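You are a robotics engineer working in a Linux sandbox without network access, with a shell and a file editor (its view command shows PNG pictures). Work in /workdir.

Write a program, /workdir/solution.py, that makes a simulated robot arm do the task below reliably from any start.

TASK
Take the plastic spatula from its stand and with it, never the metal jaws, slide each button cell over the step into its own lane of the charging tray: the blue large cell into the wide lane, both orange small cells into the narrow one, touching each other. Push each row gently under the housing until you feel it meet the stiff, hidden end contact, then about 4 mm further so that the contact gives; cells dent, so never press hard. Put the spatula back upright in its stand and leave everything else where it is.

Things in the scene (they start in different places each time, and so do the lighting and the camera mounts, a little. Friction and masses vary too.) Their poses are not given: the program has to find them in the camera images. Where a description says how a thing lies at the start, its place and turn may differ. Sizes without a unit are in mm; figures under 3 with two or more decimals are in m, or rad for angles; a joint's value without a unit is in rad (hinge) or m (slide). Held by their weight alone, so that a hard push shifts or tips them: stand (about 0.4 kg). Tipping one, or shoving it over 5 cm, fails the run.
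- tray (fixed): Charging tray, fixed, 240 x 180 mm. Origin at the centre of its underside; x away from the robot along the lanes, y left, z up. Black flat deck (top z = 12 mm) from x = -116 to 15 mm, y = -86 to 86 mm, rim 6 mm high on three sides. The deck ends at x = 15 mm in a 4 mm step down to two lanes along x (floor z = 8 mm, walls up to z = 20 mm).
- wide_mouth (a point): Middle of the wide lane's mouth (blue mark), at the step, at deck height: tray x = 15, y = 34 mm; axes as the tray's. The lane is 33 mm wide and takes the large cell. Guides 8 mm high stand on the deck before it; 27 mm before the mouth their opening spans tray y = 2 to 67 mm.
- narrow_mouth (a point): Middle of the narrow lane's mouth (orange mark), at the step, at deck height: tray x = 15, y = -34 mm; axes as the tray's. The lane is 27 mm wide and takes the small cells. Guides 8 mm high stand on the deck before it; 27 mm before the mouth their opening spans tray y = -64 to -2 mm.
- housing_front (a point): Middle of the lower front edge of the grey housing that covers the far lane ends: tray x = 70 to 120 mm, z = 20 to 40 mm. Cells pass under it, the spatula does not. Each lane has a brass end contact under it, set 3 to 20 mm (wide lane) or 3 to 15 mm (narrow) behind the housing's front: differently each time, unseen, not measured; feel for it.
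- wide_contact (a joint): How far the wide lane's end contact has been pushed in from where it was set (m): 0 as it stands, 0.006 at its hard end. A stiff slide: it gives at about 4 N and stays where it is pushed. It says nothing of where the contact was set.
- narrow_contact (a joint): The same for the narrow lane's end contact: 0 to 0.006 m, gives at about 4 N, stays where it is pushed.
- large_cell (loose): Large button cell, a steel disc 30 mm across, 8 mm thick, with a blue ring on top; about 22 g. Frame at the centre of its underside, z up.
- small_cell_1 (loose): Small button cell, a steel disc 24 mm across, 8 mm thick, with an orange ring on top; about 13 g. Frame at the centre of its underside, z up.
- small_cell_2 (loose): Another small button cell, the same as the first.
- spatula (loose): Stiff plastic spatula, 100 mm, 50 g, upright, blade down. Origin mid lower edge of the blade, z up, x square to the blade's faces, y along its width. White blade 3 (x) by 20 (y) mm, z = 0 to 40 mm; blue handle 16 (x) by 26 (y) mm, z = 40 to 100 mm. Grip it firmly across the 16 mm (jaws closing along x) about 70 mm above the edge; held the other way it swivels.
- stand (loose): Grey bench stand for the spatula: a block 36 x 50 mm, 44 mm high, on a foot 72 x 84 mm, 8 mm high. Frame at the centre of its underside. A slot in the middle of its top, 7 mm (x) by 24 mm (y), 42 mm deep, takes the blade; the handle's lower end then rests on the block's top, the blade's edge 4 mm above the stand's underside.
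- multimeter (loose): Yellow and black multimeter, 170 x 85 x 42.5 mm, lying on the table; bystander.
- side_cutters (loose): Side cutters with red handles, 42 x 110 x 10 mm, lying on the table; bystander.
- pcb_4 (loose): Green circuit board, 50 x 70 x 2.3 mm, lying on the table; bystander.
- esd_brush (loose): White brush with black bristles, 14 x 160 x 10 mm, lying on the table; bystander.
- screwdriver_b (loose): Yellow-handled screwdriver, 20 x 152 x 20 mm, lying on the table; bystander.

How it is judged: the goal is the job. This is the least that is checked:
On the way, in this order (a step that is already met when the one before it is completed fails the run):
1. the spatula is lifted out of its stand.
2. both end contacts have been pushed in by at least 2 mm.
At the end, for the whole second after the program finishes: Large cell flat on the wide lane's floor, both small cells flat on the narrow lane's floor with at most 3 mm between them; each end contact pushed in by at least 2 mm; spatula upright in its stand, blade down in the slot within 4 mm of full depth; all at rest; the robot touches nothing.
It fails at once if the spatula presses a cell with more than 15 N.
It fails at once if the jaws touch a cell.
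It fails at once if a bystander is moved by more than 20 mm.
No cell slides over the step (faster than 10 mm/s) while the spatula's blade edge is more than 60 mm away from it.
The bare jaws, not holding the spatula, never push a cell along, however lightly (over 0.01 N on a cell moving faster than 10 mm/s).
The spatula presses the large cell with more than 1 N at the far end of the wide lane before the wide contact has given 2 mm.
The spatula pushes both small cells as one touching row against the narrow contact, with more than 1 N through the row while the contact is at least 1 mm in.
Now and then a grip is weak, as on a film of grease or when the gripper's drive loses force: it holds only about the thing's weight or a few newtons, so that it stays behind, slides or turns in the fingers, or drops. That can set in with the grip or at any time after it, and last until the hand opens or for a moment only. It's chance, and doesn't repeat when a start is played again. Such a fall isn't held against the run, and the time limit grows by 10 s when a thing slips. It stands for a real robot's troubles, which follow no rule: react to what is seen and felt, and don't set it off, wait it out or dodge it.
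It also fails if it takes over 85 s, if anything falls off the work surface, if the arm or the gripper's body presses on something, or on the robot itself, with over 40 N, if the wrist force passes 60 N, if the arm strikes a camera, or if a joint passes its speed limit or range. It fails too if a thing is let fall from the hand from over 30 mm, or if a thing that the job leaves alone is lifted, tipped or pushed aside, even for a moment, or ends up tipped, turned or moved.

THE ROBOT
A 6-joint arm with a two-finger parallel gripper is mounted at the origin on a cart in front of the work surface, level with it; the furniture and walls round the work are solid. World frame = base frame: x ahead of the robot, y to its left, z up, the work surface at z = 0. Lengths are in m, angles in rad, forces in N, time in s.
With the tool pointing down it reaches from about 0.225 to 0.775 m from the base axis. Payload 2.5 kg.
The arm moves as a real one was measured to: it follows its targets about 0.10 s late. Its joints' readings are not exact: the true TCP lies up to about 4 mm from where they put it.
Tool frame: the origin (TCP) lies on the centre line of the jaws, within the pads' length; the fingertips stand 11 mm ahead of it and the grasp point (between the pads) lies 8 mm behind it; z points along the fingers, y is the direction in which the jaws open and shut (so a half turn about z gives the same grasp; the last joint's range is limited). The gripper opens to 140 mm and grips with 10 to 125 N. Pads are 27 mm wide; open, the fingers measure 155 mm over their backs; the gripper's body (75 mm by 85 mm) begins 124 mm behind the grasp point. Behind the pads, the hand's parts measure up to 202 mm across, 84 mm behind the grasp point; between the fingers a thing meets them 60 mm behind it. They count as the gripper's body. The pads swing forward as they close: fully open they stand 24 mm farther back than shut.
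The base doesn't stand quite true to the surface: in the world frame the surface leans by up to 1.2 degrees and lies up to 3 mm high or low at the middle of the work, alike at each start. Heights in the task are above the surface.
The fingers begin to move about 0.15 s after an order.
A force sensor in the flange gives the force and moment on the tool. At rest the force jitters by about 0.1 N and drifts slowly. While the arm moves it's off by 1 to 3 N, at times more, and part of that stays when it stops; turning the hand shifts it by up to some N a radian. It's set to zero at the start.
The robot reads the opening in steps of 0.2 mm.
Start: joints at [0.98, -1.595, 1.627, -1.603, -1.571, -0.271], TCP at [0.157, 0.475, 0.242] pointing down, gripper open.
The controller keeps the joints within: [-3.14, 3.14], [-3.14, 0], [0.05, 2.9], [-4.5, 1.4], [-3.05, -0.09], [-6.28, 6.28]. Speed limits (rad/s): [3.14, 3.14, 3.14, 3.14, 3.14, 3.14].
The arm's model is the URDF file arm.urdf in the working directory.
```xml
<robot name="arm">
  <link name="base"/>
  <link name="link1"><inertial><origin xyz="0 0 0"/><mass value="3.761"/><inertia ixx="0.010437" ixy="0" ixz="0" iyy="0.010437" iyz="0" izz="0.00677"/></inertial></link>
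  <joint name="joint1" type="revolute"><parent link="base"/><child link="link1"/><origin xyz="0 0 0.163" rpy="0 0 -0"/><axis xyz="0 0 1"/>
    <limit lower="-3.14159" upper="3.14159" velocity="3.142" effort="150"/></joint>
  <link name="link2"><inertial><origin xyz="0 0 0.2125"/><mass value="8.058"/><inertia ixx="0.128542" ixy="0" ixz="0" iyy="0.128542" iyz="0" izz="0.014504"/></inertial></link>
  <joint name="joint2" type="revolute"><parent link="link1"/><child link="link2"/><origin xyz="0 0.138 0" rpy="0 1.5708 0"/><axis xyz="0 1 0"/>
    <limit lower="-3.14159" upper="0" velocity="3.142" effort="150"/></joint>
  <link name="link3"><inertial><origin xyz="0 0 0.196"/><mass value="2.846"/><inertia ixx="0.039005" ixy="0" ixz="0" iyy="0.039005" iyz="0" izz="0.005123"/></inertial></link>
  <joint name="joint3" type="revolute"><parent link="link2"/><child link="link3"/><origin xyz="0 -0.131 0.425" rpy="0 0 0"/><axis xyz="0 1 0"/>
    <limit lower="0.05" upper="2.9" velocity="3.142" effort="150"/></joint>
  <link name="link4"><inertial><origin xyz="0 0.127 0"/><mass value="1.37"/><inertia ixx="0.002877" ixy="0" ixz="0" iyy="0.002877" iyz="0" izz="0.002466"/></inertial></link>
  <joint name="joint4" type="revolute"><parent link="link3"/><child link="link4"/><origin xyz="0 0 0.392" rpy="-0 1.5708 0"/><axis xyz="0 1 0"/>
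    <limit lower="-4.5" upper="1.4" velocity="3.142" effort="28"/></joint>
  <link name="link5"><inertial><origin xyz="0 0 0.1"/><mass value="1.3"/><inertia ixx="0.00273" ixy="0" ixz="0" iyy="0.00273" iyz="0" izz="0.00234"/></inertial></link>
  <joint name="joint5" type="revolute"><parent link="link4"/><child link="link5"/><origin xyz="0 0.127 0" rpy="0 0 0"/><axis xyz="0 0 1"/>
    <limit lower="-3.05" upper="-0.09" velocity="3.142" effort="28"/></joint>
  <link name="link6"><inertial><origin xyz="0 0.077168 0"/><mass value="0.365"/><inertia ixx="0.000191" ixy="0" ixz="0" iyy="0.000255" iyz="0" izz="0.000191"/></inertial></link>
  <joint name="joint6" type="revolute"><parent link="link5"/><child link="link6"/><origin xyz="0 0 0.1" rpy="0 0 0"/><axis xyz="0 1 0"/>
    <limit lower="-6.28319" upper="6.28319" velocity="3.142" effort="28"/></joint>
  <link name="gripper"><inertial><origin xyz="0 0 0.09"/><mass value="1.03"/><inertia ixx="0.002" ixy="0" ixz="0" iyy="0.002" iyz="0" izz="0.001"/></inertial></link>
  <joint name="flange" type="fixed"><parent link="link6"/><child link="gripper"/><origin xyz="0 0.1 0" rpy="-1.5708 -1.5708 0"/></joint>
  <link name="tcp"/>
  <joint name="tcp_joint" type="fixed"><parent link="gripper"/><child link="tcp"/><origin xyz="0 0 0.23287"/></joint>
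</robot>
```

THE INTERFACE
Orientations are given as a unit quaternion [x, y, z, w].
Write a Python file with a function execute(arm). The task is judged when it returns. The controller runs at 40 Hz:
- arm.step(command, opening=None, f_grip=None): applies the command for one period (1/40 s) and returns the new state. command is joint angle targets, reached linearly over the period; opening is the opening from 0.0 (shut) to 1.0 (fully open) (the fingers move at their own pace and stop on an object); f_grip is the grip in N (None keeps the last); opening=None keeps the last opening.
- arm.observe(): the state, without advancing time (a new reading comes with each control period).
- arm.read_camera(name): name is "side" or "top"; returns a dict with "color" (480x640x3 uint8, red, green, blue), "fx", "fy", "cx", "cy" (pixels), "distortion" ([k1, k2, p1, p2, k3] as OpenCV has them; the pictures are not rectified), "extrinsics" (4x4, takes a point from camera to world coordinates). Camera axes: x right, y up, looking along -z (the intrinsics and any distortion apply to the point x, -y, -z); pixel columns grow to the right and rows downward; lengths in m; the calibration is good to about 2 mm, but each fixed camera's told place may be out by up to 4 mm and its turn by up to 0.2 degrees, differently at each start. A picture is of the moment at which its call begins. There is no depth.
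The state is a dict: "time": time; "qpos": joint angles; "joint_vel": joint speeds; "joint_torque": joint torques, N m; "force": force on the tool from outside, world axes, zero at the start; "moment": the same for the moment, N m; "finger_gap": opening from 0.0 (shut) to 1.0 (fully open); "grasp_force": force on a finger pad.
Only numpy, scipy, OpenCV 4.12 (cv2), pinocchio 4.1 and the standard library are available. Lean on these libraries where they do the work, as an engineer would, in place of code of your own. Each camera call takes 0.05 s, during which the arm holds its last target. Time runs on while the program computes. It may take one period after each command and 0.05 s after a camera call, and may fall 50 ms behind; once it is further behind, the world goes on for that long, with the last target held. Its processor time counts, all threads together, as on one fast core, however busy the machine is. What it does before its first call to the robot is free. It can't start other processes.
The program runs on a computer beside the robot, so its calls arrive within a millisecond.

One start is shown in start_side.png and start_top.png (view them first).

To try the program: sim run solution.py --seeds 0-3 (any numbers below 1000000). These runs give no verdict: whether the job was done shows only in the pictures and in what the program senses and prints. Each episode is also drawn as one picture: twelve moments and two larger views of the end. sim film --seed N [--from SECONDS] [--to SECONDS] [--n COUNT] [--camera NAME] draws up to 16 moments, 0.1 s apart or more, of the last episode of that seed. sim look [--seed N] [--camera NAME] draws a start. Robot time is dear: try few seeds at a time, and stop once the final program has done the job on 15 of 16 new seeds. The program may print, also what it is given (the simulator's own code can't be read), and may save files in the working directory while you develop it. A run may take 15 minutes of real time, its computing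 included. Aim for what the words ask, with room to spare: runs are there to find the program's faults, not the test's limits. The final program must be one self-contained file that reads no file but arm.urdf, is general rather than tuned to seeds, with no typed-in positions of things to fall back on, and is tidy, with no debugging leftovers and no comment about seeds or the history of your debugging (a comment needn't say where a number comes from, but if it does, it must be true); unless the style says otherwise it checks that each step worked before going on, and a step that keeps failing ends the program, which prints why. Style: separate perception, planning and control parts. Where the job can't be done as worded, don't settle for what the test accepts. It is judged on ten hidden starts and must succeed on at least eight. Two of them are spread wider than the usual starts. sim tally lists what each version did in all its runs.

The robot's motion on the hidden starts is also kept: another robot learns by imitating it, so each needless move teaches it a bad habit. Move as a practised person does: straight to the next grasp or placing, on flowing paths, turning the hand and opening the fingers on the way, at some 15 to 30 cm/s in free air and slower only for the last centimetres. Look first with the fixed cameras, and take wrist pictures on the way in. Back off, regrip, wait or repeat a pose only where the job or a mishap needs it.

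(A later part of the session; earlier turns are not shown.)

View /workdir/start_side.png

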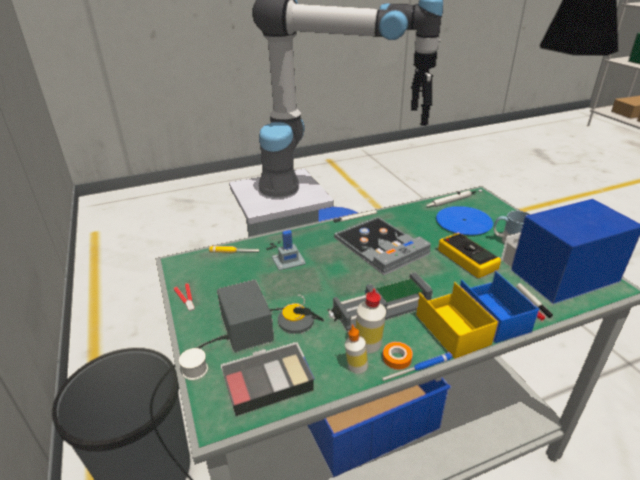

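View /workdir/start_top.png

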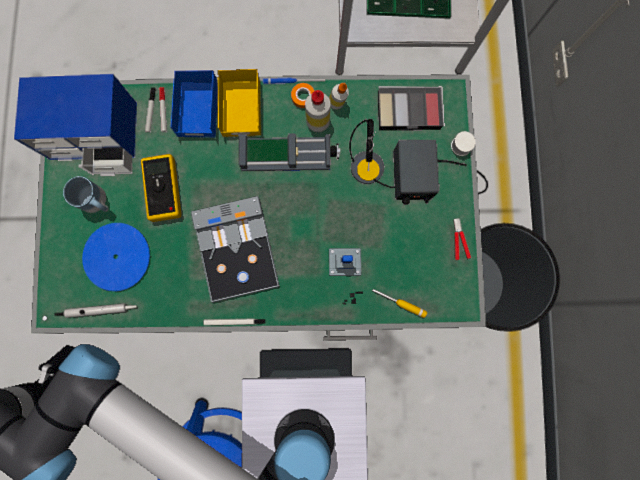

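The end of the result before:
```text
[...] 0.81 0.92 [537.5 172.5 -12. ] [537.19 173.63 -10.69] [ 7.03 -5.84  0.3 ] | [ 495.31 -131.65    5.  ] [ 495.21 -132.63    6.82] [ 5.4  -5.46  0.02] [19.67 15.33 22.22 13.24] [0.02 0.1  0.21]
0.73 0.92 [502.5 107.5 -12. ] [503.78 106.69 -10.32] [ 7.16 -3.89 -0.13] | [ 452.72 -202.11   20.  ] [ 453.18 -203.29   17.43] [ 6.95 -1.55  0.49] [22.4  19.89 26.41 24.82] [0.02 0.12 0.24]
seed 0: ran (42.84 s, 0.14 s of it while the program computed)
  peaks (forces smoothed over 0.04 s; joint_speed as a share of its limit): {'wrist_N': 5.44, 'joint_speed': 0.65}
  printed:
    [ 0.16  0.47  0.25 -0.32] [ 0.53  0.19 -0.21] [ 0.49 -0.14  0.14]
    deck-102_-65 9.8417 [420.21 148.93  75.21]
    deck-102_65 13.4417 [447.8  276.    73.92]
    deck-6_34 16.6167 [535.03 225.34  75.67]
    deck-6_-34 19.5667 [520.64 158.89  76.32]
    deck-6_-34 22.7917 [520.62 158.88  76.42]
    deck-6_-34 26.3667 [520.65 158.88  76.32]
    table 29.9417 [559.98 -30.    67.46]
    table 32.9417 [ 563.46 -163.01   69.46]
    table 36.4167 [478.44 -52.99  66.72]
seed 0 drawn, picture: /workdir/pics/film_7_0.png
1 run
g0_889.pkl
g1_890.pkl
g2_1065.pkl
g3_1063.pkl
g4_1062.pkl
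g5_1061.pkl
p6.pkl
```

```bash
cd /workdir; python -c "import matplotlib" ; cat > plot.py <<'E'
import numpy as np,cv2
def plot(t,panels,fn='z.png',W=1600,H=220):
    out=[]
    for name,Y in panels:
        Y=np.atleast_2d(np.array(Y).T); im=np.full((H,W,3),255,np.uint8); lo,hi=Y.min(),Y.max()+1e-6
        X=(t-t[0])/(t[-1]-t[0])*(W-60)+55
        st=1 if t[-1]-t[0]>6 else .2
        for k in np.arange(np.ceil(t[0]),t[-1],st):
            x=int(np.interp(k,t,X)); cv2.line(im,(x,0),(x,H),(225,)*3); cv2.putText(im,'%g'%round(k,1),(x,H-2),0,.35,(0,0,0))
        for v in np.linspace(lo,hi,5):
            y=int(H-15-(v-lo)/(hi-lo)*(H-25)); cv2.line(im,(50,y),(W,y),(225,)*3); cv2.putText(im,'%.2f'%v,(0,y+4),0,.4,(0,0,0))
        for y,c in zip(Y,[(0,0,220),(0,160,0),(220,0,0),(0,0,0),(200,0,200)]):
            cv2.polylines(im,[np.c_[X,H-15-(y-lo)/(hi-lo)*(H-25)].round().astype('i4')],False,c,1,cv2.LINE_AA)
        cv2.putText(im,name,(70,14),0,.5,(0,0,0)); out.append(im)
    cv2.imwrite(fn,np.vstack(out))
E
cat > t2.py <<'E'
exec(open('probe.py').read())
import pickle; from plot import plot
np.set_printoptions(precision=2,suppress=True,linewidth=200)
D=pickle.load(open('data/p6.pkl','rb')); L=D['log']
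plot(L[:,0],[('pos',L[:,5:8]*1e3),('err',np.clip((L[4:,5:8]-L[:-4,1:4])*1e3,-4,4).tolist()+[[0]*3]*4),('F',L[:,9:12]),('M',L[:,12:15]),('grip',L[:,15:17])])
P=np.array(D['touch'])*1e3; h=P[:,2]-np.r_[[12]*6,0,0,0]
A=np.c_[P[:,:2]-(500,0),np.ones(9)]; c=np.linalg.lstsq(A,h,rcond=None)[0]; print(c*[1e3,1e3,1],h-A@c)
i=np.searchsorted(L[:,0],16.3); print(L[i:i+26,[0,3,7,9,10,11,12,13]]*[1,1e3,1e3,1,1,1,1,1])
o=[]
for tag,n,t,H,s in D['shots']:
    p=Picture(s); u,v=p.project(H[:3,3]-(0,0,.035)).astype(int)
    o.append(cv2.resize(p.rgb[v-33:v+33,u-25:u+25].astype('u1'),None,fx=4,fy=4,interpolation=2) if v>33 and 25<u<615 and v<447 else np.zeros((264,200,3),'u1'))
o+=[o[0]*0]*(32-len(o))
cv2.imwrite('m.png',np.vstack([np.hstack(o[i:i+8]) for i in range(0,32,8)])[...,::-1])
E
python t2.py
```

View /workdir/z.png

View /workdir/m.png

View /workdir/pics/film_7_0.png

```text
[ 12.89 -13.78  66.31] [-0.02  0.09  0.02 -0.07  0.04 -0.07 -0.03  0.08 -0.04]
[[16.32 76.9  77.44 -1.19  0.46 -0.23  0.02  0.05]
 [16.34 76.75 77.29 -0.87  0.1  -0.33  0.01  0.04]
 [16.37 76.6  77.14 -1.04  0.07 -0.04 -0.01  0.04]
 [16.39 76.45 76.99 -1.17  0.16 -0.09  0.01  0.07]
 [16.42 76.3  76.84 -1.01 -0.18 -0.26  0.02  0.04]
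 [16.44 76.15 76.69 -1.23  0.06 -0.43  0.    0.04]
 [16.47 76.   76.54 -1.14  0.19 -0.32  0.02  0.04]
 [16.49 75.85 76.39 -0.74  0.18 -0.36  0.02  0.04]
 [16.52 75.7  76.24 -0.93  0.53 -0.07  0.    0.05]
 [16.54 75.55 76.09 -0.85  0.23 -0.41  0.02  0.03]
 [16.57 75.4  75.94 -0.51  0.63 -0.33  0.01  0.03]
 [16.59 75.25 75.79 -0.87  0.15 -0.56  0.02  0.04]
 [16.62 75.1  75.67 -1.76  0.31  4.13  0.04  0.44]
 [16.64 77.17 75.64 -2.53  0.49  5.72 -0.05  0.66]
 [16.67 77.17 75.72 -1.63  0.4   1.78 -0.06  0.33]
 [16.69 77.17 75.94 -1.33  0.7  -1.06  0.    0.05]
 [16.72 77.17 76.27 -1.03  0.91 -0.41 -0.    0.05]
 [16.74 77.17 76.58 -0.82  0.37 -0.38  0.03  0.04]
 [16.77 77.17 76.82 -1.03  0.18 -0.64  0.02  0.03]
 [16.79 77.17 76.96 -0.9   0.12 -1.15  0.01  0.03]
 [16.82 77.17 77.04 -0.58  0.45 -0.93  0.01  0.03]
 [16.84 77.17 77.09 -0.47  0.43 -0.96  0.    0.03]
 [16.87 77.17 77.11 -0.67  0.48 -0.95  0.01  0.03]
 [16.89 77.17 77.12 -0.55  0.11 -1.    0.    0.03]
 [16.92 77.17 77.12 -0.77  0.28 -0.76  0.01  0.03]
 [16.94 77.17 77.13 -1.07  0.26 -0.84  0.01  0.03]]
Traceback (most recent call last):
  File "<string>", line 1, in <module>
    import matplotlib
ModuleNotFoundError: No module named 'matplotlib'
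```

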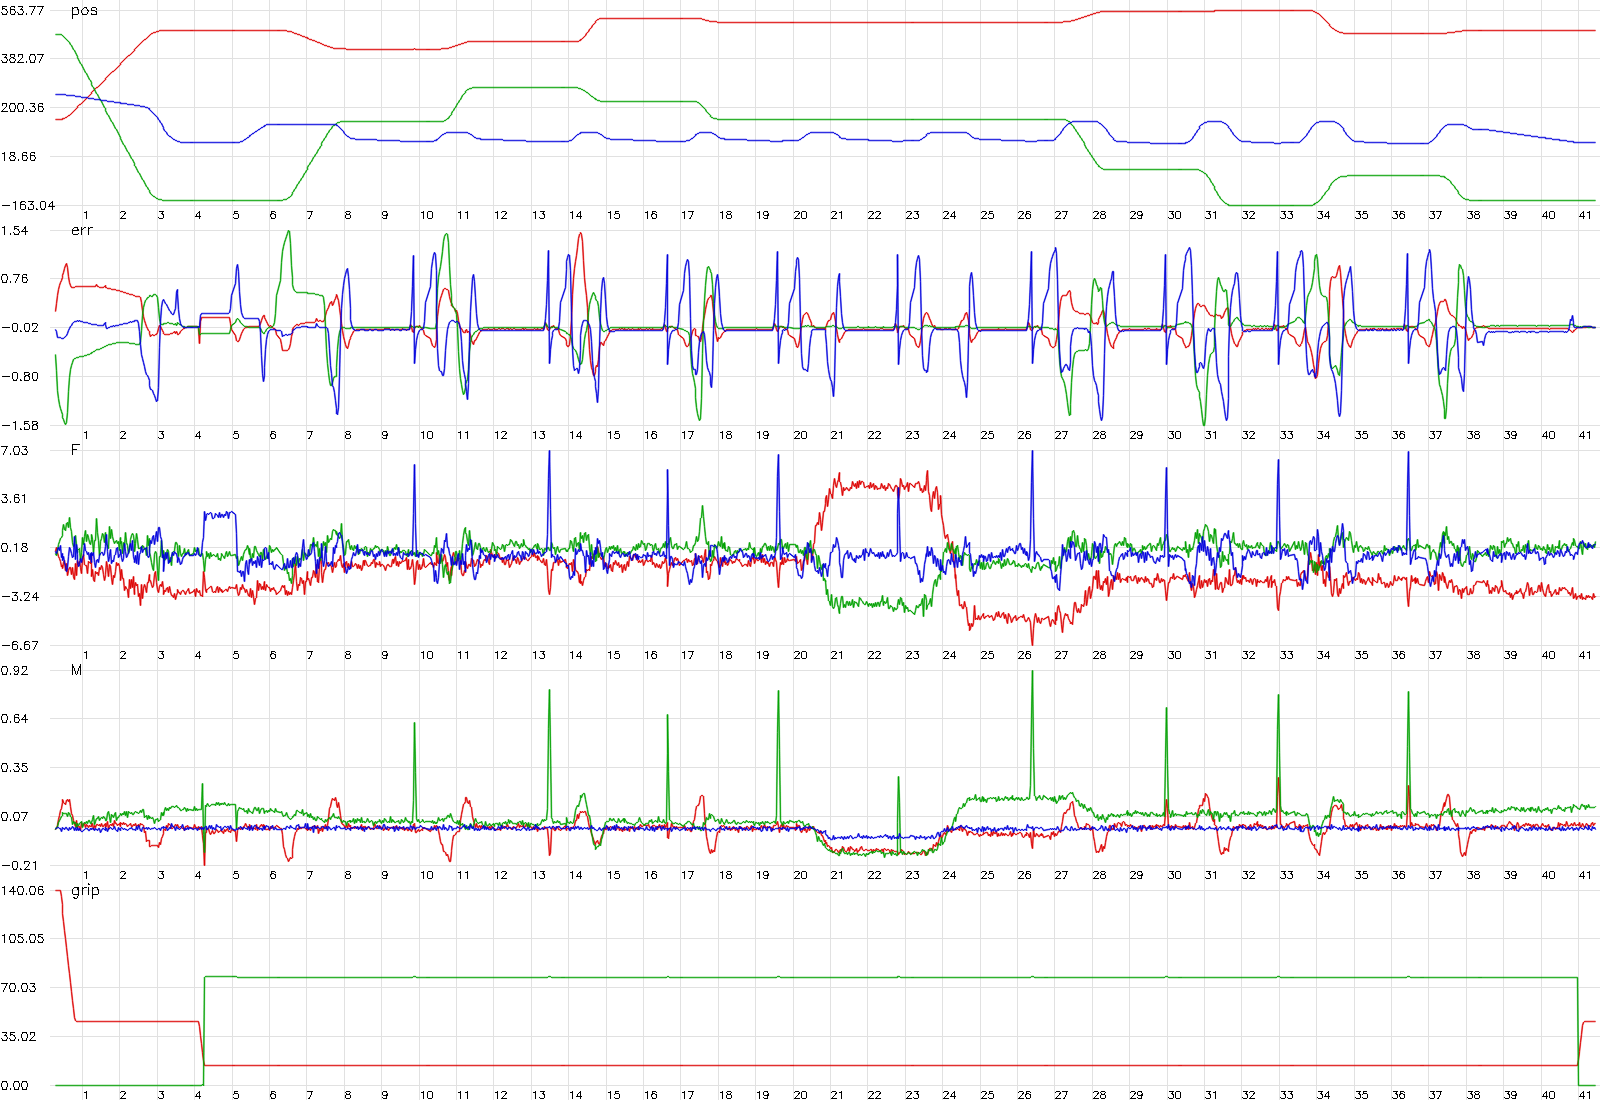

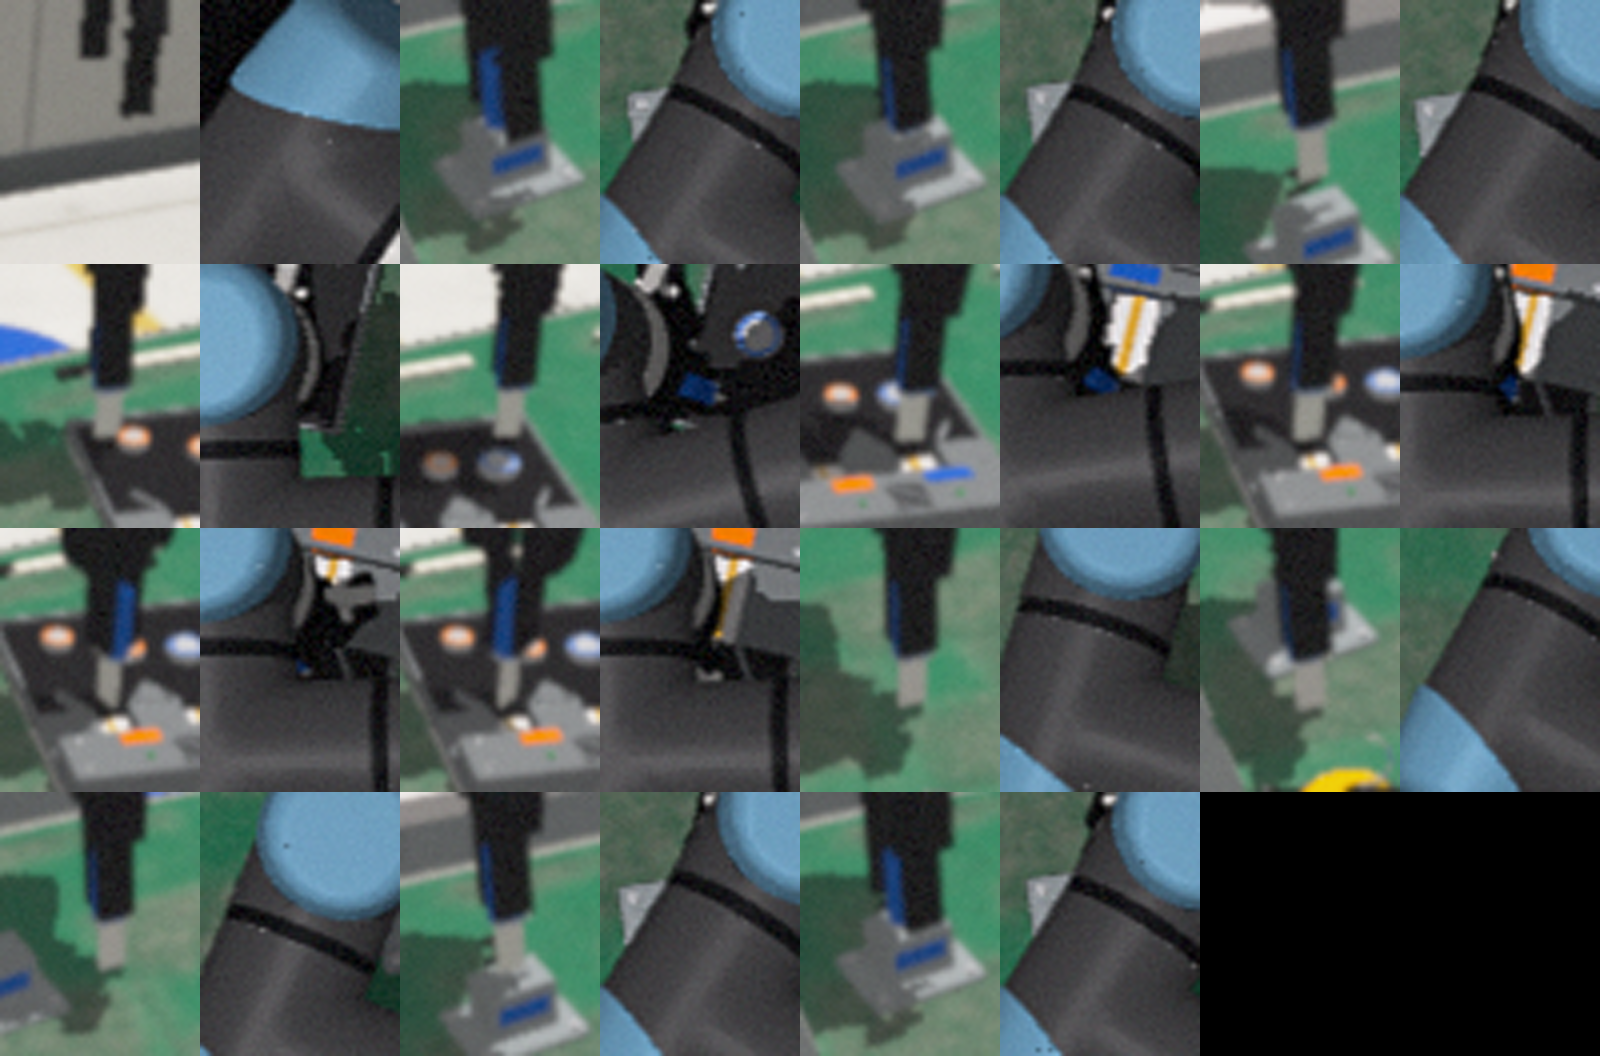

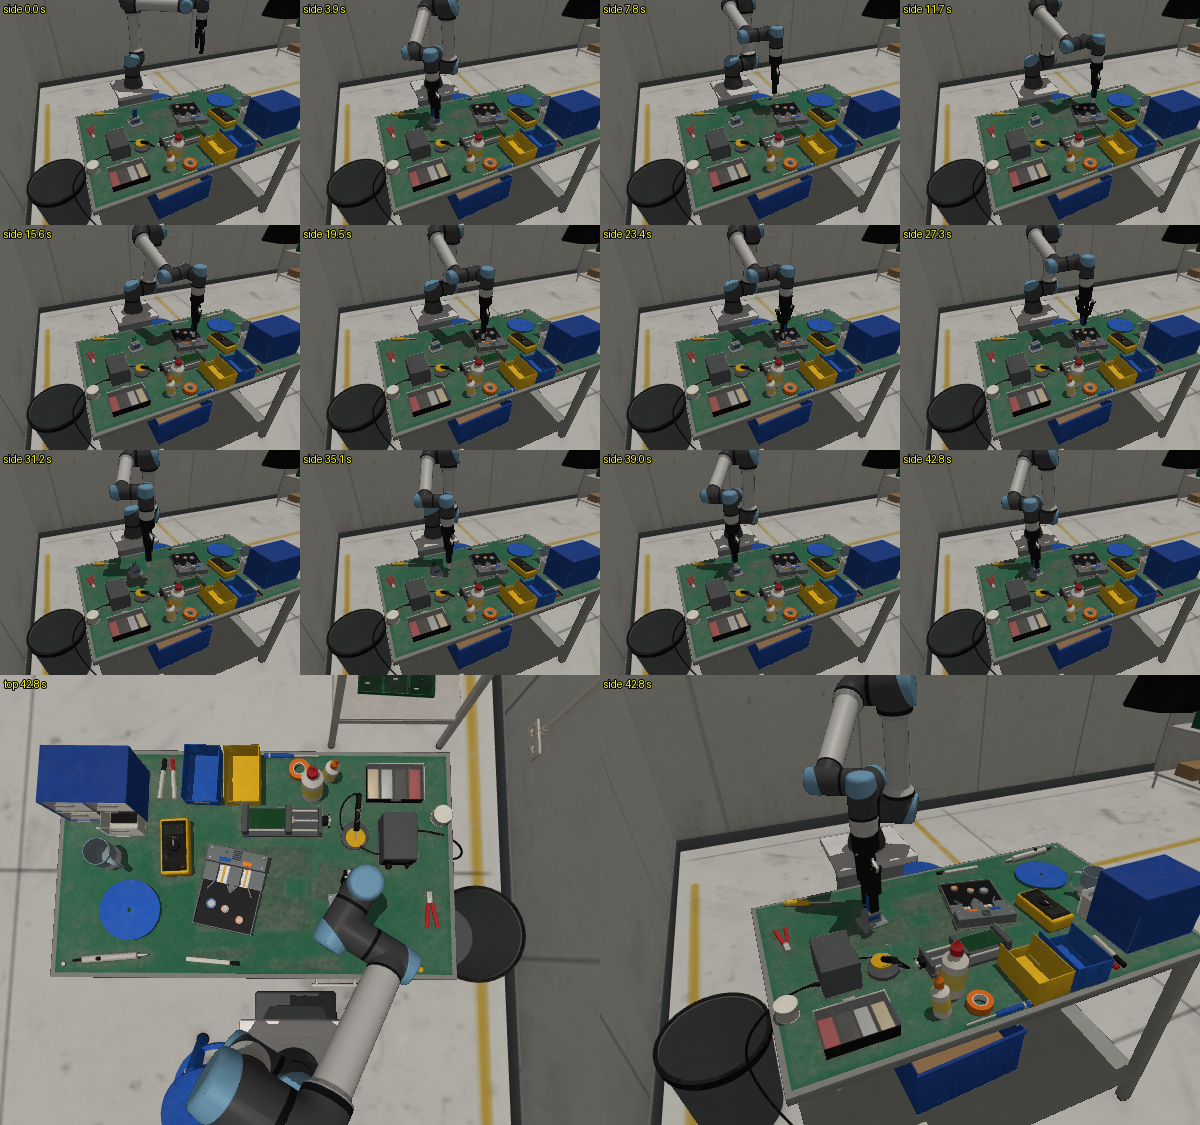

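```bash
cd /workdir; cat > src/a_head.py <<'E'
"""Slide three button cells into their charging lanes with a spatula.

Parts: geometry and models, perception, planning, control, and the job itself.
Lengths are in metres and angles in radians, except where a comment says mm.
"""
import itertools
from dataclasses import dataclass

import cv2
import numpy as np
import pinocchio as pin
from scipy.ndimage import distance_transform_edt, gaussian_filter1d
from scipy.spatial.transform import Rotation

cv2.setNumThreads(1)

MM = 1e-3
DT = 1 / 40

# Calibration of the work surface against the robot's base: its slope along x and y
# (from touching it) and its height under the base axis (from the two cameras).
BENCH_SLOPE = (0.0129, -0.0138)
BENCH_HEIGHT = -8.5 * MM

# The tray, in its own frame.
DECK = 12 * MM
FLOOR = 8 * MM
STEP_X = 15 * MM
HOUSING_X = 70 * MM
CELL_HEIGHT = 8 * MM

# The spatula and its stand.
BLADE_HALF = np.array([1.5, 10]) * MM
GRIP_HEIGHT = 70 * MM
SEATED = 4 * MM
STAND_TOP = 44 * MM


@dataclass(frozen=True)
class Lane:
    """A lane and the kind of cell that it takes."""
    name: str
    y: float
    radius: float
    count: int
    deepest: float  # of the end contact, behind the housing's front

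    def contact_range(self):
        """Nearest and farthest x of the full row's rear when it meets the end contact."""
        return HOUSING_X - 2 * self.radius * self.count + np.array([3 * MM, self.deepest])


WIDE = Lane("wide", 34 * MM, 15 * MM, 1, 20 * MM)
NARROW = Lane("narrow", -34 * MM, 12 * MM, 2, 15 * MM)
LANES = (WIDE, NARROW)


class Failure(Exception):
    """The job cannot be finished; the message says why."""


class Mishap(Exception):
    """A step went wrong, but may work at another try."""


# ======================================================================
# Geometry and models
# ======================================================================

def pose(xyz=(0, 0, 0), yaw=0.0, pitch=0.0, roll=0.0):
    T = np.eye(4)
    T[:3, :3], T[:3, 3] = pin.rpy.rpyToMatrix(float(roll), float(pitch), float(yaw)), xyz
    return T


def on_bench(values):
    """Pose of a thing that stands on the bench at (x, y, yaw)."""
    return pose((values[0], values[1], 0), values[2])


def to_vector(T):
    """(x, y, z, yaw, pitch, roll) of a pose."""
    return np.r_[T[:3, 3], pin.rpy.matrixToRpy(T[:3, :3].copy())[::-1]]


def to_pose(vector):
    return pose(vector[:3], *vector[3:])


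def apply(T, points):
    return np.asarray(points) @ T[:3, :3].T + T[:3, 3]


def heading(yaw):
    return np.stack([np.cos(yaw), np.sin(yaw)], -1)


def wrap(angle, period=2 * np.pi):
    return (angle + period / 2) % period - period / 2


inv = np.linalg.inv

# The bench frame is the base frame leaned and raised so that the work surface is z = 0.
BENCH = pose((0, 0, BENCH_HEIGHT), pitch=-BENCH_SLOPE[0], roll=BENCH_SLOPE[1])


def prism(outline, z0, z1, name):
    """Faces (corners, normal, paint) of an upright prism with an anticlockwise outline; in mm."""
    ring = np.asarray(outline, float)
    faces = []
    if z1 > z0:
        for a, b in zip(ring, np.roll(ring, -1, 0)):
            normal = np.array([b[1] - a[1], a[0] - b[0], 0.0])
            quadrant = round(np.arctan2(normal[1], normal[0]) / (np.pi / 2)) % 4
            corners = np.array([[*a, z0], [*b, z0], [*b, z1], [*a, z1]])
            faces.append((corners * MM, normal, (name, quadrant)))
    top = np.c_[ring, np.full(len(ring), z1)]
    return faces + [(top * MM, np.array([0, 0, 1.0]), (name, "top"))]


def box(x0, x1, y0, y1, z0, z1, name):
    return prism([(x0, y0), (x1, y0), (x1, y1), (x0, y1)], z0, z1, name)


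def bar(a, b, width, z0, z1, name):
    a, b = np.array(a, float), np.array(b, float)
    side = np.array([a[1] - b[1], b[0] - a[0]]) / np.linalg.norm(b - a) * width / 2
    return prism([a - side, b - side, b + side, a + side], z0, z1, name)


def cell_faces(lane):
    rim = heading(np.arange(12) * np.pi / 6) * lane.radius / MM
    return prism(rim, 0, 8, lane.name) + prism(rim * 0.65, 8, 8, "steel")


# Faces are listed in the order in which they are drawn.
TRAY = (box(-120, 120, -90, 90, 0, 8, "base") + box(15, 70, -50.5, 55, 8, 8, "lane")
        + box(15, 70, 30, 38, 8, 8, "strip") + box(15, 70, -37, -31, 8, 8, "strip")
        + box(-120, -116, -90, 90, 8, 18, "rim") + box(-116, 15, 86, 90, 8, 18, "rim")
        + box(-116, 15, -86, 86, 12, 12, "deck")
        + bar((-12, 68.5), (15, 52), 3, 12, 20, "wall") + box(15, 70, 50.5, 90, 8, 20, "wall")
        + prism([(-13, 0), (15, -20.5), (70, -20.5), (70, 17.5), (15, 17.5)], 12, 20, "wall")
        + bar((-12, -65.5), (15, -49), 3, 12, 20, "wall") + box(-116, 15, -90, -86, 8, 18, "rim")
        + box(15, 70, -90, -47.5, 8, 20, "wall") + box(70, 120, -90, 90, 8, 20, "base")
        + box(70, 120, -90, 90, 20, 40, "housing") + box(88, 116, -13, 13, 40, 40, "vent")
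        + box(76, 88, 17.5, 50.5, 40, 40, "blue") + box(76, 88, -47.5, -20.5, 40, 40, "orange"))
STAND = box(-36, 36, -42, 42, 0, 8, "foot") + box(-18, 18, -25, 25, 8, 44, "block")
SPATULA = (box(-1.5, 1.5, -10, 10, 0, 40, "blade")
           + prism([(-8, -9), (-4, -13), (4, -13), (8, -9), (8, 9), (4, 13), (-4, 13), (-8, 9)],
                   40, 100, "handle"))
FINGERS = (box(-16, -8, -13.5, 13.5, -19, 46, "finger"), box(8, 16, -13.5, 13.5, -19, 46, "finger"))
CELLS = {lane: cell_faces(lane) for lane in LANES}


def in_hand(offset):
    """The spatula's pose in the hand for an offset (sideways, slid down, swivel) from a true grip."""
    return pose((0, offset[0], -offset[1]), roll=offset[2]) @ pose((0, 0, -GRIP_HEIGHT))
E
cat > src/b_see.py <<'E'


# ======================================================================
# Perception
# ======================================================================

class Picture:
    """One camera picture with its calibration, in the bench frame."""

    def __init__(self, shot):
        self.rgb = shot["color"].astype(np.float32)
        self.K = np.array([[shot["fx"], 0, shot["cx"]], [0, shot["fy"], shot["cy"]], [0, 0, 1]])
        self.distortion = np.asarray(shot["distortion"], float)
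        self.pose = inv(BENCH) @ shot["extrinsics"] @ np.diag([1.0, -1, -1, 1])
        self.eye = self.pose[:3, 3]

    def project(self, points):
        local = (np.asarray(points, float) - self.eye) @ self.pose[:3, :3]
        pixels, _ = cv2.projectPoints(local.reshape(-1, 1, 3), np.zeros(3), np.zeros(3),
                                      self.K, self.distortion)
        return pixels.reshape(local.shape[:-1] + (2,))

    def ray(self, pixel):
        flat = cv2.undistortPoints(np.array([[pixel]], float), self.K, self.distortion)[0, 0]
        return self.pose[:3, :3] @ (*flat, 1.0)

    def locate(self, pixel, height):
        """The point at the given height that shows at this pixel."""
        ray = self.ray(pixel)
        return self.eye + ray * (height - self.eye[2]) / ray[2]

    def axes(self, point):
        """Two unit vectors square to the line of sight to a point: a level one and a rising one."""
        sight = (point - self.eye) / np.linalg.norm(point - self.eye)
        level = np.cross(sight, (0, 0, 1.0))
        level /= np.linalg.norm(level)
        return np.array([level, np.cross(level, sight)])

    def plan_view(self, frame, xs, ys, height):
        """The picture resampled on a level grid of a frame: rows along x, columns along y."""
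        nodes = np.stack(np.meshgrid(np.linspace(xs[0], xs[-1], 17), np.linspace(ys[0], ys[-1], 17),
                                     [height], indexing="ij"), -1)[:, :, 0]
        pixels = self.project(apply(frame, nodes))
        rows, columns = (np.array([np.interp(np.linspace(0, 16, len(v)), range(17), unit)
                                   for unit in np.eye(17)]) for v in (xs, ys))
        u, v = ((rows.T @ pixels[..., i] @ columns).astype(np.float32) for i in (0, 1))
        return cv2.remap(self.rgb, u, v, cv2.INTER_LINEAR, borderMode=cv2.BORDER_REPLICATE)


class Drawing:
    """Rigid parts (lists of faces), drawn over the patch of a picture that lies round them."""

    FINE = 4

    def __init__(self, picture, parts, poses, frame=None):
        self.picture = picture
        faces = [face for part in parts for face in part]
        self.paints = list(dict.fromkeys(paint for _, _, paint in faces))
        self.paint = [self.paints.index(paint) + 1 for _, _, paint in faces]
        self.points = [np.vstack([corners for corners, _, _ in part]) for part in parts]
        self.normals = [np.array([normal for _, normal, _ in part]) for part in parts]
        self.bounds = np.cumsum([0] + [len(corners) for corners, _, _ in faces])
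        pixels = picture.project(self.placed(poses) if frame is None else frame)
        size = np.array(picture.rgb.shape[1::-1])
        self.corner = np.clip(np.floor(pixels.min(0)).astype(int) - 5, 0, size - 8)
        end = np.clip(np.ceil(pixels.max(0)).astype(int) + 6, self.corner + 8, size)
        self.window = np.s_[self.corner[1]:end[1], self.corner[0]:end[0]]
        self.shape = picture.rgb[self.window].shape[:2]
        index = np.arange(np.prod(self.shape)).reshape(self.shape) * (len(self.paints) + 1)
        self.bins = index.repeat(self.FINE, 0).repeat(self.FINE, 1)

    def placed(self, poses):
        return np.vstack([apply(T, points) for T, points in zip(poses, self.points)])

    def cover(self, poses):
        """Share of each pixel that each paint covers; paint 0 is the background."""
        points = self.placed(poses)
        normals = np.vstack([normals @ T[:3, :3].T for T, normals in zip(poses, self.normals)])
        facing = (normals * (self.picture.eye - points[self.bounds[:-1]])).sum(1) > 0
        pixels = (self.picture.project(points) - self.corner + 0.5) * self.FINE - 0.5
        pixels = np.round(pixels * 16).astype(np.int32)
        canvas = np.zeros(self.bins.shape, np.uint8)
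        for i in np.flatnonzero(facing):
            cv2.fillConvexPoly(canvas, pixels[self.bounds[i]:self.bounds[i + 1]], self.paint[i], shift=4)
        depth = len(self.paints) + 1
        counts = np.bincount((self.bins + canvas).ravel(), minlength=np.prod(self.shape) * depth)
        shares = counts.reshape(*self.shape, depth).astype(np.float32) / self.FINE ** 2
        return cv2.GaussianBlur(shares, (5, 5), 0.7).reshape(-1, depth)


def fit_parts(picture, parts, place, values, steps, backdrop=None, frame=None, rounds=8):
    """Adjust values until the parts, drawn at the poses place(values), match the picture.

    The colours are solved for as well, so the lighting need not be known. steps are changes
    of the values worth about half a pixel; backdrop is a picture of the scene without the
    parts; frame is a set of points that bounds the comparison. Returns values and mean error.
    """
    values, steps = np.array(values, float), np.asarray(steps, float)
    drawing = Drawing(picture, parts, place(values), frame)
    seen = picture.rgb[drawing.window].reshape(-1, 3)
    for _ in range(rounds):
        cover = drawing.cover(place(values))
        inside = (cover[:, 0] < 0.5).reshape(drawing.shape).astype(np.uint8)
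        used = np.flatnonzero(cv2.dilate(inside, np.ones((5, 5), np.uint8)))
        if len(used) < 20:
            return values, np.inf
        behind = np.zeros((len(used), 3))
        if backdrop is not None:
            behind = relit(backdrop[drawing.window], picture.rgb[drawing.window],
                           cover[:, 0].reshape(drawing.shape) > 0.9).reshape(-1, 3)[used]
        basis, weight = cover[used].astype(float), np.ones(len(used))
        wanted = seen[used] - basis[:, :1] * behind
        for _ in range(3):
            weighted = basis * weight[:, None]
            solver = np.linalg.solve(weighted.T @ basis + 1e-3 * np.eye(basis.shape[1]), weighted.T)
            colours = solver @ wanted
            residual = wanted - basis @ colours
            miss = np.linalg.norm(residual, axis=1)
            weight = 1 / (1 + (miss / 35) ** 2)
        slopes = []
        for step in np.diag(steps):
            change = (drawing.cover(place(values + step / 2)) - drawing.cover(place(values - step / 2)))[used]
            slope = change @ colours + change[:, :1] * behind
            slopes.append((slope - basis @ (solver @ slope)).ravel())
        J = np.array(slopes)
        JW = J * np.repeat(weight, 3)
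        move = np.linalg.solve(JW @ J.T + 30 * np.eye(len(steps)), JW @ residual.ravel())
        values += np.clip(move * 1.2, -3, 3) * steps
        if np.abs(move).max() < 0.06:
            break
    dbg = np.zeros_like(seen); dbg[used] = seen[used] - residual; fit_parts.last = picture.rgb[drawing.window], dbg.reshape(*drawing.shape, 3)  # DBG
    return values, miss.mean()


def relit(before, now, open_pixels):
    """An earlier patch, darkened or brightened locally to match the open pixels of a later one."""
    weight = open_pixels.astype(np.float32)
    gain = [cv2.GaussianBlur(image.sum(2) * weight, (0, 0), 1.5) + 1 for image in (now, before)]
    return before * np.clip(gain[0] / gain[1], 0.3, 1.5)[..., None]


def blueness(rgb):
    return (rgb[..., 2] - np.maximum(rgb[..., 0], rgb[..., 1])) / (rgb[..., 2] + 20)


def search_tray(top):
    """Rough (x, y, yaw) of the tray, by matching its pattern of light and dark."""
    pitch = 5 * MM
    xs, ys = np.arange(0.12, 0.85, pitch), np.arange(-0.65, 0.65, pitch)
    view = top.plan_view(np.eye(4), xs, ys, 16 * MM).max(2)
    shades = {"deck": 35, "lane": 200, "strip": 200, "blue": 190, "orange": 210}
    best = (0.45, None)
    for yaw in np.radians(np.arange(-60, 61, 6)):
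        pattern = np.full((256, 256), 110, np.float32)
        for corners, _, (name, side) in TRAY:
            if side == "top":
                outline = apply(pose(yaw=yaw), corners)[:, 1::-1] / pitch * 4 + 127.5
                cv2.fillConvexPoly(pattern, np.round(outline).astype(np.int32), shades.get(name, 125))
        pattern = cv2.resize(pattern, (64, 64), interpolation=cv2.INTER_AREA)[6:-6, 8:-8]
        _, score, _, (j, i) = cv2.minMaxLoc(cv2.matchTemplate(view, pattern, cv2.TM_CCOEFF_NORMED))
        if score > best[0]:
            best = (score, (xs[i] + 25.5 * pitch, ys[j] + 23.5 * pitch, yaw))
    if best[1] is None:
        raise Failure("the tray is not to be seen")
    return best[1]


def search_stand(top, tray):
    """Rough (x, y, yaw) of the stand: a grey foot under a handle-sized blue blob."""
    _, _, stats, centres = cv2.connectedComponentsWithStats((blueness(top.rgb) > 0.25).astype(np.uint8))
    grid = np.arange(-60, 61, 2) * MM
    best = (0.4, None)
    for area, centre in zip(stats[1:, cv2.CC_STAT_AREA], centres[1:]):
        if not 35 < area < 220:
            continue
        spot = top.locate(centre, 85 * MM) * (1, 1, 0)
        on_tray = np.all(np.abs(apply(inv(tray), spot)[:2]) < (0.13, 0.10))
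        if on_tray or not 0.22 < np.linalg.norm(spot) < 0.78:
            continue
        view = top.plan_view(pose(spot), grid, grid, 8 * MM)
        not_green = (2 * view[..., 1] - view[..., 0] - view[..., 2]) / (view.sum(2) + 30) < 0.06
        for yaw in np.radians(np.arange(-90, 90, 5)):
            along = np.abs(np.add.outer(grid * np.cos(yaw), grid * np.sin(yaw)))
            across = np.abs(np.add.outer(-grid * np.sin(yaw), grid * np.cos(yaw)))
            outside = np.maximum(along - 36 * MM, across - 42 * MM)
            score = not_green[outside < 0].mean() - not_green[(outside > 0) & (outside < 8 * MM)].mean()
            if score > best[0]:
                best = (score, (spot[0], spot[1], yaw))
    if best[1] is None:
        raise Failure("the spatula is not to be seen in its stand")
    return best[1]


def fit_tray(picture, guess):
    return fit_parts(picture, [TRAY], lambda v: [on_bench(v)], guess, (1.6 * MM, 1.3 * MM, 0.01))[0]


def fit_stand(picture, guess, with_spatula=True):
    parts = [STAND, SPATULA] if with_spatula else [STAND]
    return fit_parts(picture, parts, lambda v: [on_bench(v), on_bench(v) @ pose((0, 0, SEATED))],
                     guess, (1.6 * MM, 1.3 * MM, 0.03))[0]


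@dataclass(eq=False)
class Cell:
    lane: Lane
    xy: np.ndarray  # in the tray's frame


def find_deck_cells(top, tray):
    """The cells on the deck, told by their coloured rings."""
    xs, ys = np.arange(-125, 32) * MM, np.arange(-95, 96) * MM
    view = top.plan_view(tray, xs, ys, DECK + CELL_HEIGHT)
    warmth = view[..., 0] - view[..., 2]
    warmth -= np.median(warmth)
    distance = np.hypot(*np.mgrid[-18:19, -18:19]) * MM
    cells = []
    for lane, tint in ((WIDE, -warmth), (NARROW, warmth)):
        ring = np.exp(-((distance - lane.radius + 2.5 * MM) / (2 * MM)) ** 2).astype(np.float32)
        halves = [ring * half for half in (np.tri(37), 1 - np.tri(37), np.tri(37)[::-1], 1 - np.tri(37)[::-1])]
        score = np.min([cv2.filter2D(tint, -1, half / half.sum()) for half in halves], axis=0)
        score[xs > STEP_X] = 0
        for _ in range(lane.count):
            _, peak, _, (j, i) = cv2.minMaxLoc(score)
            find_deck_cells.peaks.append(round(peak))  # DBG
            if peak < 20:
                break
            xy, _ = fit_parts(top, [CELLS[lane]], lambda v: [tray @ pose((*v, DECK))],
                              (xs[i], ys[j]), (1.3 * MM, 1.3 * MM), rounds=3)
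            cells.append(Cell(lane, xy))
            cv2.circle(score, (j, i), 20, 0, -1)
    return cells
find_deck_cells.peaks = []  # DBG


def without_cells(picture, tray, cells):
    """The picture with the given cells painted out."""
    mask = np.zeros(picture.rgb.shape[:2], np.uint8)
    for cell in cells:
        points = np.vstack([corners for corners, _, _ in CELLS[cell.lane]])
        pixels = picture.project(apply(tray @ pose((*cell.xy, DECK)), points))
        cv2.fillConvexPoly(mask, cv2.convexHull(np.round(pixels).astype(np.int32)), 1)
    around, mask = (cv2.dilate(mask, np.ones((n, n), np.uint8)) > 0 for n in (9, 5))
    rgb = picture.rgb.copy()
    if mask.any():
        rgb[mask] = np.median(rgb[around & ~mask], axis=0)
    return rgb


def search_grip(side, backdrop, hand, sideways):
    """Rough offset of the spatula in the hand, by trying slides and swivels; None if it is not there."""
    y, z = (a.ravel() * MM for a in np.meshgrid([-7, 0, 7], np.arange(3, 98, 5)))
    slide, swivel = (a.reshape(-1, 1) for a in np.meshgrid(np.arange(-12, 57, 3) * MM,
                                                           np.radians(np.arange(-75, 76, 3))))
    across = sideways + y * np.cos(swivel) - (z - GRIP_HEIGHT) * np.sin(swivel)
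    up = y * np.sin(swivel) + (z - GRIP_HEIGHT) * np.cos(swivel) - slide
    ys, zs = np.arange(-130, 131, 2) * MM, np.arange(-140, 61, 2) * MM
    plane = hand @ pose(pitch=-np.pi / 2)
    now = side.plan_view(plane, zs, ys, 0)
    before = side.plan_view(plane, zs, ys, 0, backdrop)
    shade = np.clip((now * before).sum(2) / ((before ** 2).sum(2) + 1), 0.5, 1.1)
    changed = np.clip(np.linalg.norm(now - before * shade[..., None], axis=2) / 25, 0, 1)
    grey = (np.ptp(now, axis=2) < 0.22 * now.max(2)) & (now.max(2) > 65)
    blue = blueness(now) > 0.2
    evidence = np.array([np.where(grey, changed, -1), np.where(blue, changed, -1)])
    i, j = (np.clip(np.round((v - grid[0]) / (2 * MM)).astype(int), 0, len(grid) - 1)
            for v, grid in ((up, zs), (across, ys)))
    hidden = (np.abs(across) < 19 * MM) & (up > -26 * MM)
    score = np.where(hidden, 0, evidence[(z > 40 * MM).astype(int), i, j]).sum(1)
    score -= 40 * np.abs(slide[:, 0]) + 2 * np.abs(swivel[:, 0])
    best = score.argmax()
    search_grip.score = score[best], score[np.argmin(np.abs(slide) + np.abs(swivel))]  # DBG
    return np.array([sideways, slide[best, 0], swivel[best, 0]])


def sight_spatula(side, backdrop, hand, offset, others=()):
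    """Fit the fingers and the spatula between them, starting from the given poses.

    others are (faces, pose) of things nearby that the backdrop lacks. Returns the shift of the
    hand square to the line of sight, the spatula's offset in the hand, and the mean error.
    """
    axes = side.axes(hand[:3, 3])
    far, near = FINGERS if apply(inv(hand), side.eye)[0] > 0 else FINGERS[::-1]
    depth = np.linalg.norm((hand[:3, 3] - side.eye)[:2])
    behind = [other for other in others if np.linalg.norm((other[1][:3, 3] - side.eye)[:2]) > depth]
    before = [other for other in others if np.linalg.norm((other[1][:3, 3] - side.eye)[:2]) <= depth]

    def place(values):
        shifted = pose(values[:2] @ axes) @ hand
        return ([T for _, T in behind] + [shifted, shifted @ in_hand(values[2:]), shifted]
                + [T for _, T in before])

    parts = [faces for faces, _ in behind] + [far, SPATULA, near] + [faces for faces, _ in before]
    frame = np.vstack([apply(hand, np.array([[0, -18, 15], [0, 18, 15], [-18, 0, 15], [18, 0, 15]]) * MM),
                       apply(hand @ in_hand(offset), np.array([[0, -14, 0], [0, 14, 0]]) * MM)])
    values, error = fit_parts(side, parts, place, np.r_[0, 0, offset], (1.5 * MM,) * 4 + (0.04,),
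                              backdrop, frame)
    return values[:2] @ axes, values[2:], error
E
sed -i 's/def plan_view(self, frame, xs, ys, height):/def plan_view(self, frame, xs, ys, height, rgb=None):/; s/return cv2.remap(self.rgb, u, v/return cv2.remap(self.rgb if rgb is None else rgb, u, v/' src/b_see.py
cat > t3.py <<'E'
exec(open('src/a_head.py').read()+open('src/b_see.py').read())
import pickle,time,glob
np.set_printoptions(precision=1,suppress=True,linewidth=200)
k=np.array([1e3,1e3,57.3])
for f in sorted(glob.glob('data/g*')):
    d=pickle.load(open(f,'rb')); top,side=Picture(d['top'][0]),Picture(d['side'][0]); t=time.time()
    a=fit_tray(top,search_tray(top)); b=fit_tray(side,a); c=fit_stand(top,search_stand(top,on_bench(a))); e=fit_stand(side,c)
    find_deck_cells.peaks=[]; cells=find_deck_cells(top,on_bench(a))
    print((b-a)*k,(e-c)*k,[x.xy*1e3 for x in cells],find_deck_cells.peaks,round(time.time()-t,2))
D=pickle.load(open('data/p6.pkl','rb'))
side,top=Picture(D['shots'][0][4]),Picture(D['shots'][1][4])
a=fit_tray(top,search_tray(top)); b=fit_tray(side,a);cells=find_deck_cells(top,on_bench(a))
bd=without_cells(side,on_bench(b),cells); o=[]
for tag,n,t,H,s in D['shots'][6:-2]:
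    if n!='side': continue
    p=Picture(s); H=inv(BENCH)@H; t=time.time()
    g=search_grip(p,bd,H,0); t1=time.time()
    sh,off,err=sight_spatula(p,bd,H,(0,0,0),[(CELLS[c.lane],on_bench(b)@pose((*c.xy,DECK))) for c in cells])
    edge=(pose(sh)@H@in_hand(off))[:3,3]-(H@in_hand((0,0,0)))[:3,3]
    print(tag,g*k,np.array(search_grip.score),'shift',p.axes(H[:3,3])@sh*1e3,'off',off*k,'edge',p.axes(H[:3,3])@edge*1e3,round(err,1),np.array([t1-t,time.time()-t1])*1e3)
    o.append(np.vstack([cv2.resize(x.astype('f4'),(140,280),interpolation=0) for x in fit_parts.last]))
cv2.imwrite('m.png',np.hstack(o)[...,::-1].clip(0,255).astype('u1'))
E
python t3.py
```

View /workdir/m.png

```text
[ 6.5 -4.6 -0.3] [ 5.5 -5.5  0.3] [array([-79.6, -45.5]), array([-50.9,  -1. ]), array([-53.1,  51.6])] [68, 105, 102] 0.33
[-3.3  2.3  0.1] [-3.1  1.3  0.4] [array([-51.5,  46.5]), array([-81.9, -45.5]), array([-58.9,   3.5])] [67, 111, 100] 0.24
[ 6.   2.7 -0.4] [ 3.5  4.  -0.4] [array([-54.4, -46.1]), array([-45.5,  50.2]), array([-63.4,  -4. ])] [51, 92, 91] 0.3
[-1.  -0.7  0.2] [ 0.  -3.1  1.1] [array([-65.6,  -5.4]), array([-48.5, -47.2]), array([-43.3,  47.3])] [76, 72, 67] 0.21
[ 4.6 -4.   0.2] [ 5.8 -5.7 -0.4] [array([-64.8,  48. ]), array([-51.7,  -3.5]), array([-79.7, -46. ])] [76, 74, 74] 0.21
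[ 4.2 -2.4  0.2] [ 0.  -1.  -0.5] [array([-60.7,  48.2]), array([-48.9, -41.8]), array([-74. ,  -4.7])] [68, 106, 99] 0.27
lift [ 0. -3.  0.] [22.6 21. ] shift [2.  1.9] off [ 1.9  2.7 -0.2] edge [3.6 0. ] 14.9 [ 6.8 30.8]
deck-102_-65 [ 0. -3.  6.] [22.8 16.8] shift [2.7 4. ] off [-2.8  0.7  5.4] edge [6.3 4.1] 15.8 [ 6.5 39.1]
deck-102_65 [ 0. -3.  6.] [23.7 13.6] shift [4.  4.3] off [ 2.3  1.7 -0.8] edge [5.2 3.1] 13.3 [ 5.9 38.7]
deck-6_34 [ 0. -3.  0.] [23.9 21. ] shift [3.7 3.5] off [ 3.1  1.2 -1.1] edge [5.3 2.9] 10.6 [ 6.5 42. ]
deck-6_-34 [ 0. -3.  0.] [23.9 21. ] shift [3.6 3.9] off [ 1.8  2.7 -0.1] edge [5.3 1.9] 10.6 [ 6.3 34.1]
deck-6_-34 [ 0. -3.  0.] [23.9 19. ] shift [4.2 4.9] off [0.2 0.6 1.8] edge [5.7 3.4] 12.7 [ 6. 41.]
deck-6_-34 [ 0.  6. 12.] [25.3 22.8] shift [4.9 6.2] off [ 2.4  4.  -2.2] edge [4.8 2.8] 11.3 [ 6.4 39.6]
table [0. 0. 6.] [20.8 14.5] shift [2.3 2.4] off [ 3.   1.2 -0.3] edge [4.8 2. ] 9.9 [ 6.2 43.4]
table [0. 0. 6.] [15.7 13.4] shift [2.  2.2] off [ 3.1  2.2 -0.7] edge [4.1 0.9] 11.1 [ 6.6 39.5]
table [ 0. -3.  3.] [22.5 20.2] shift [2.4 2.8] off [ 2.5  1.6 -1.2] edge [3.3 1.7] 9.3 [ 6.  43.7]
over [0. 0. 0.] [21. 21.] shift [2.1 1.6] off [ 1.5  4.4 -0.6] edge [ 2.9 -2. ] 13.8 [ 7.9 39.2]
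```

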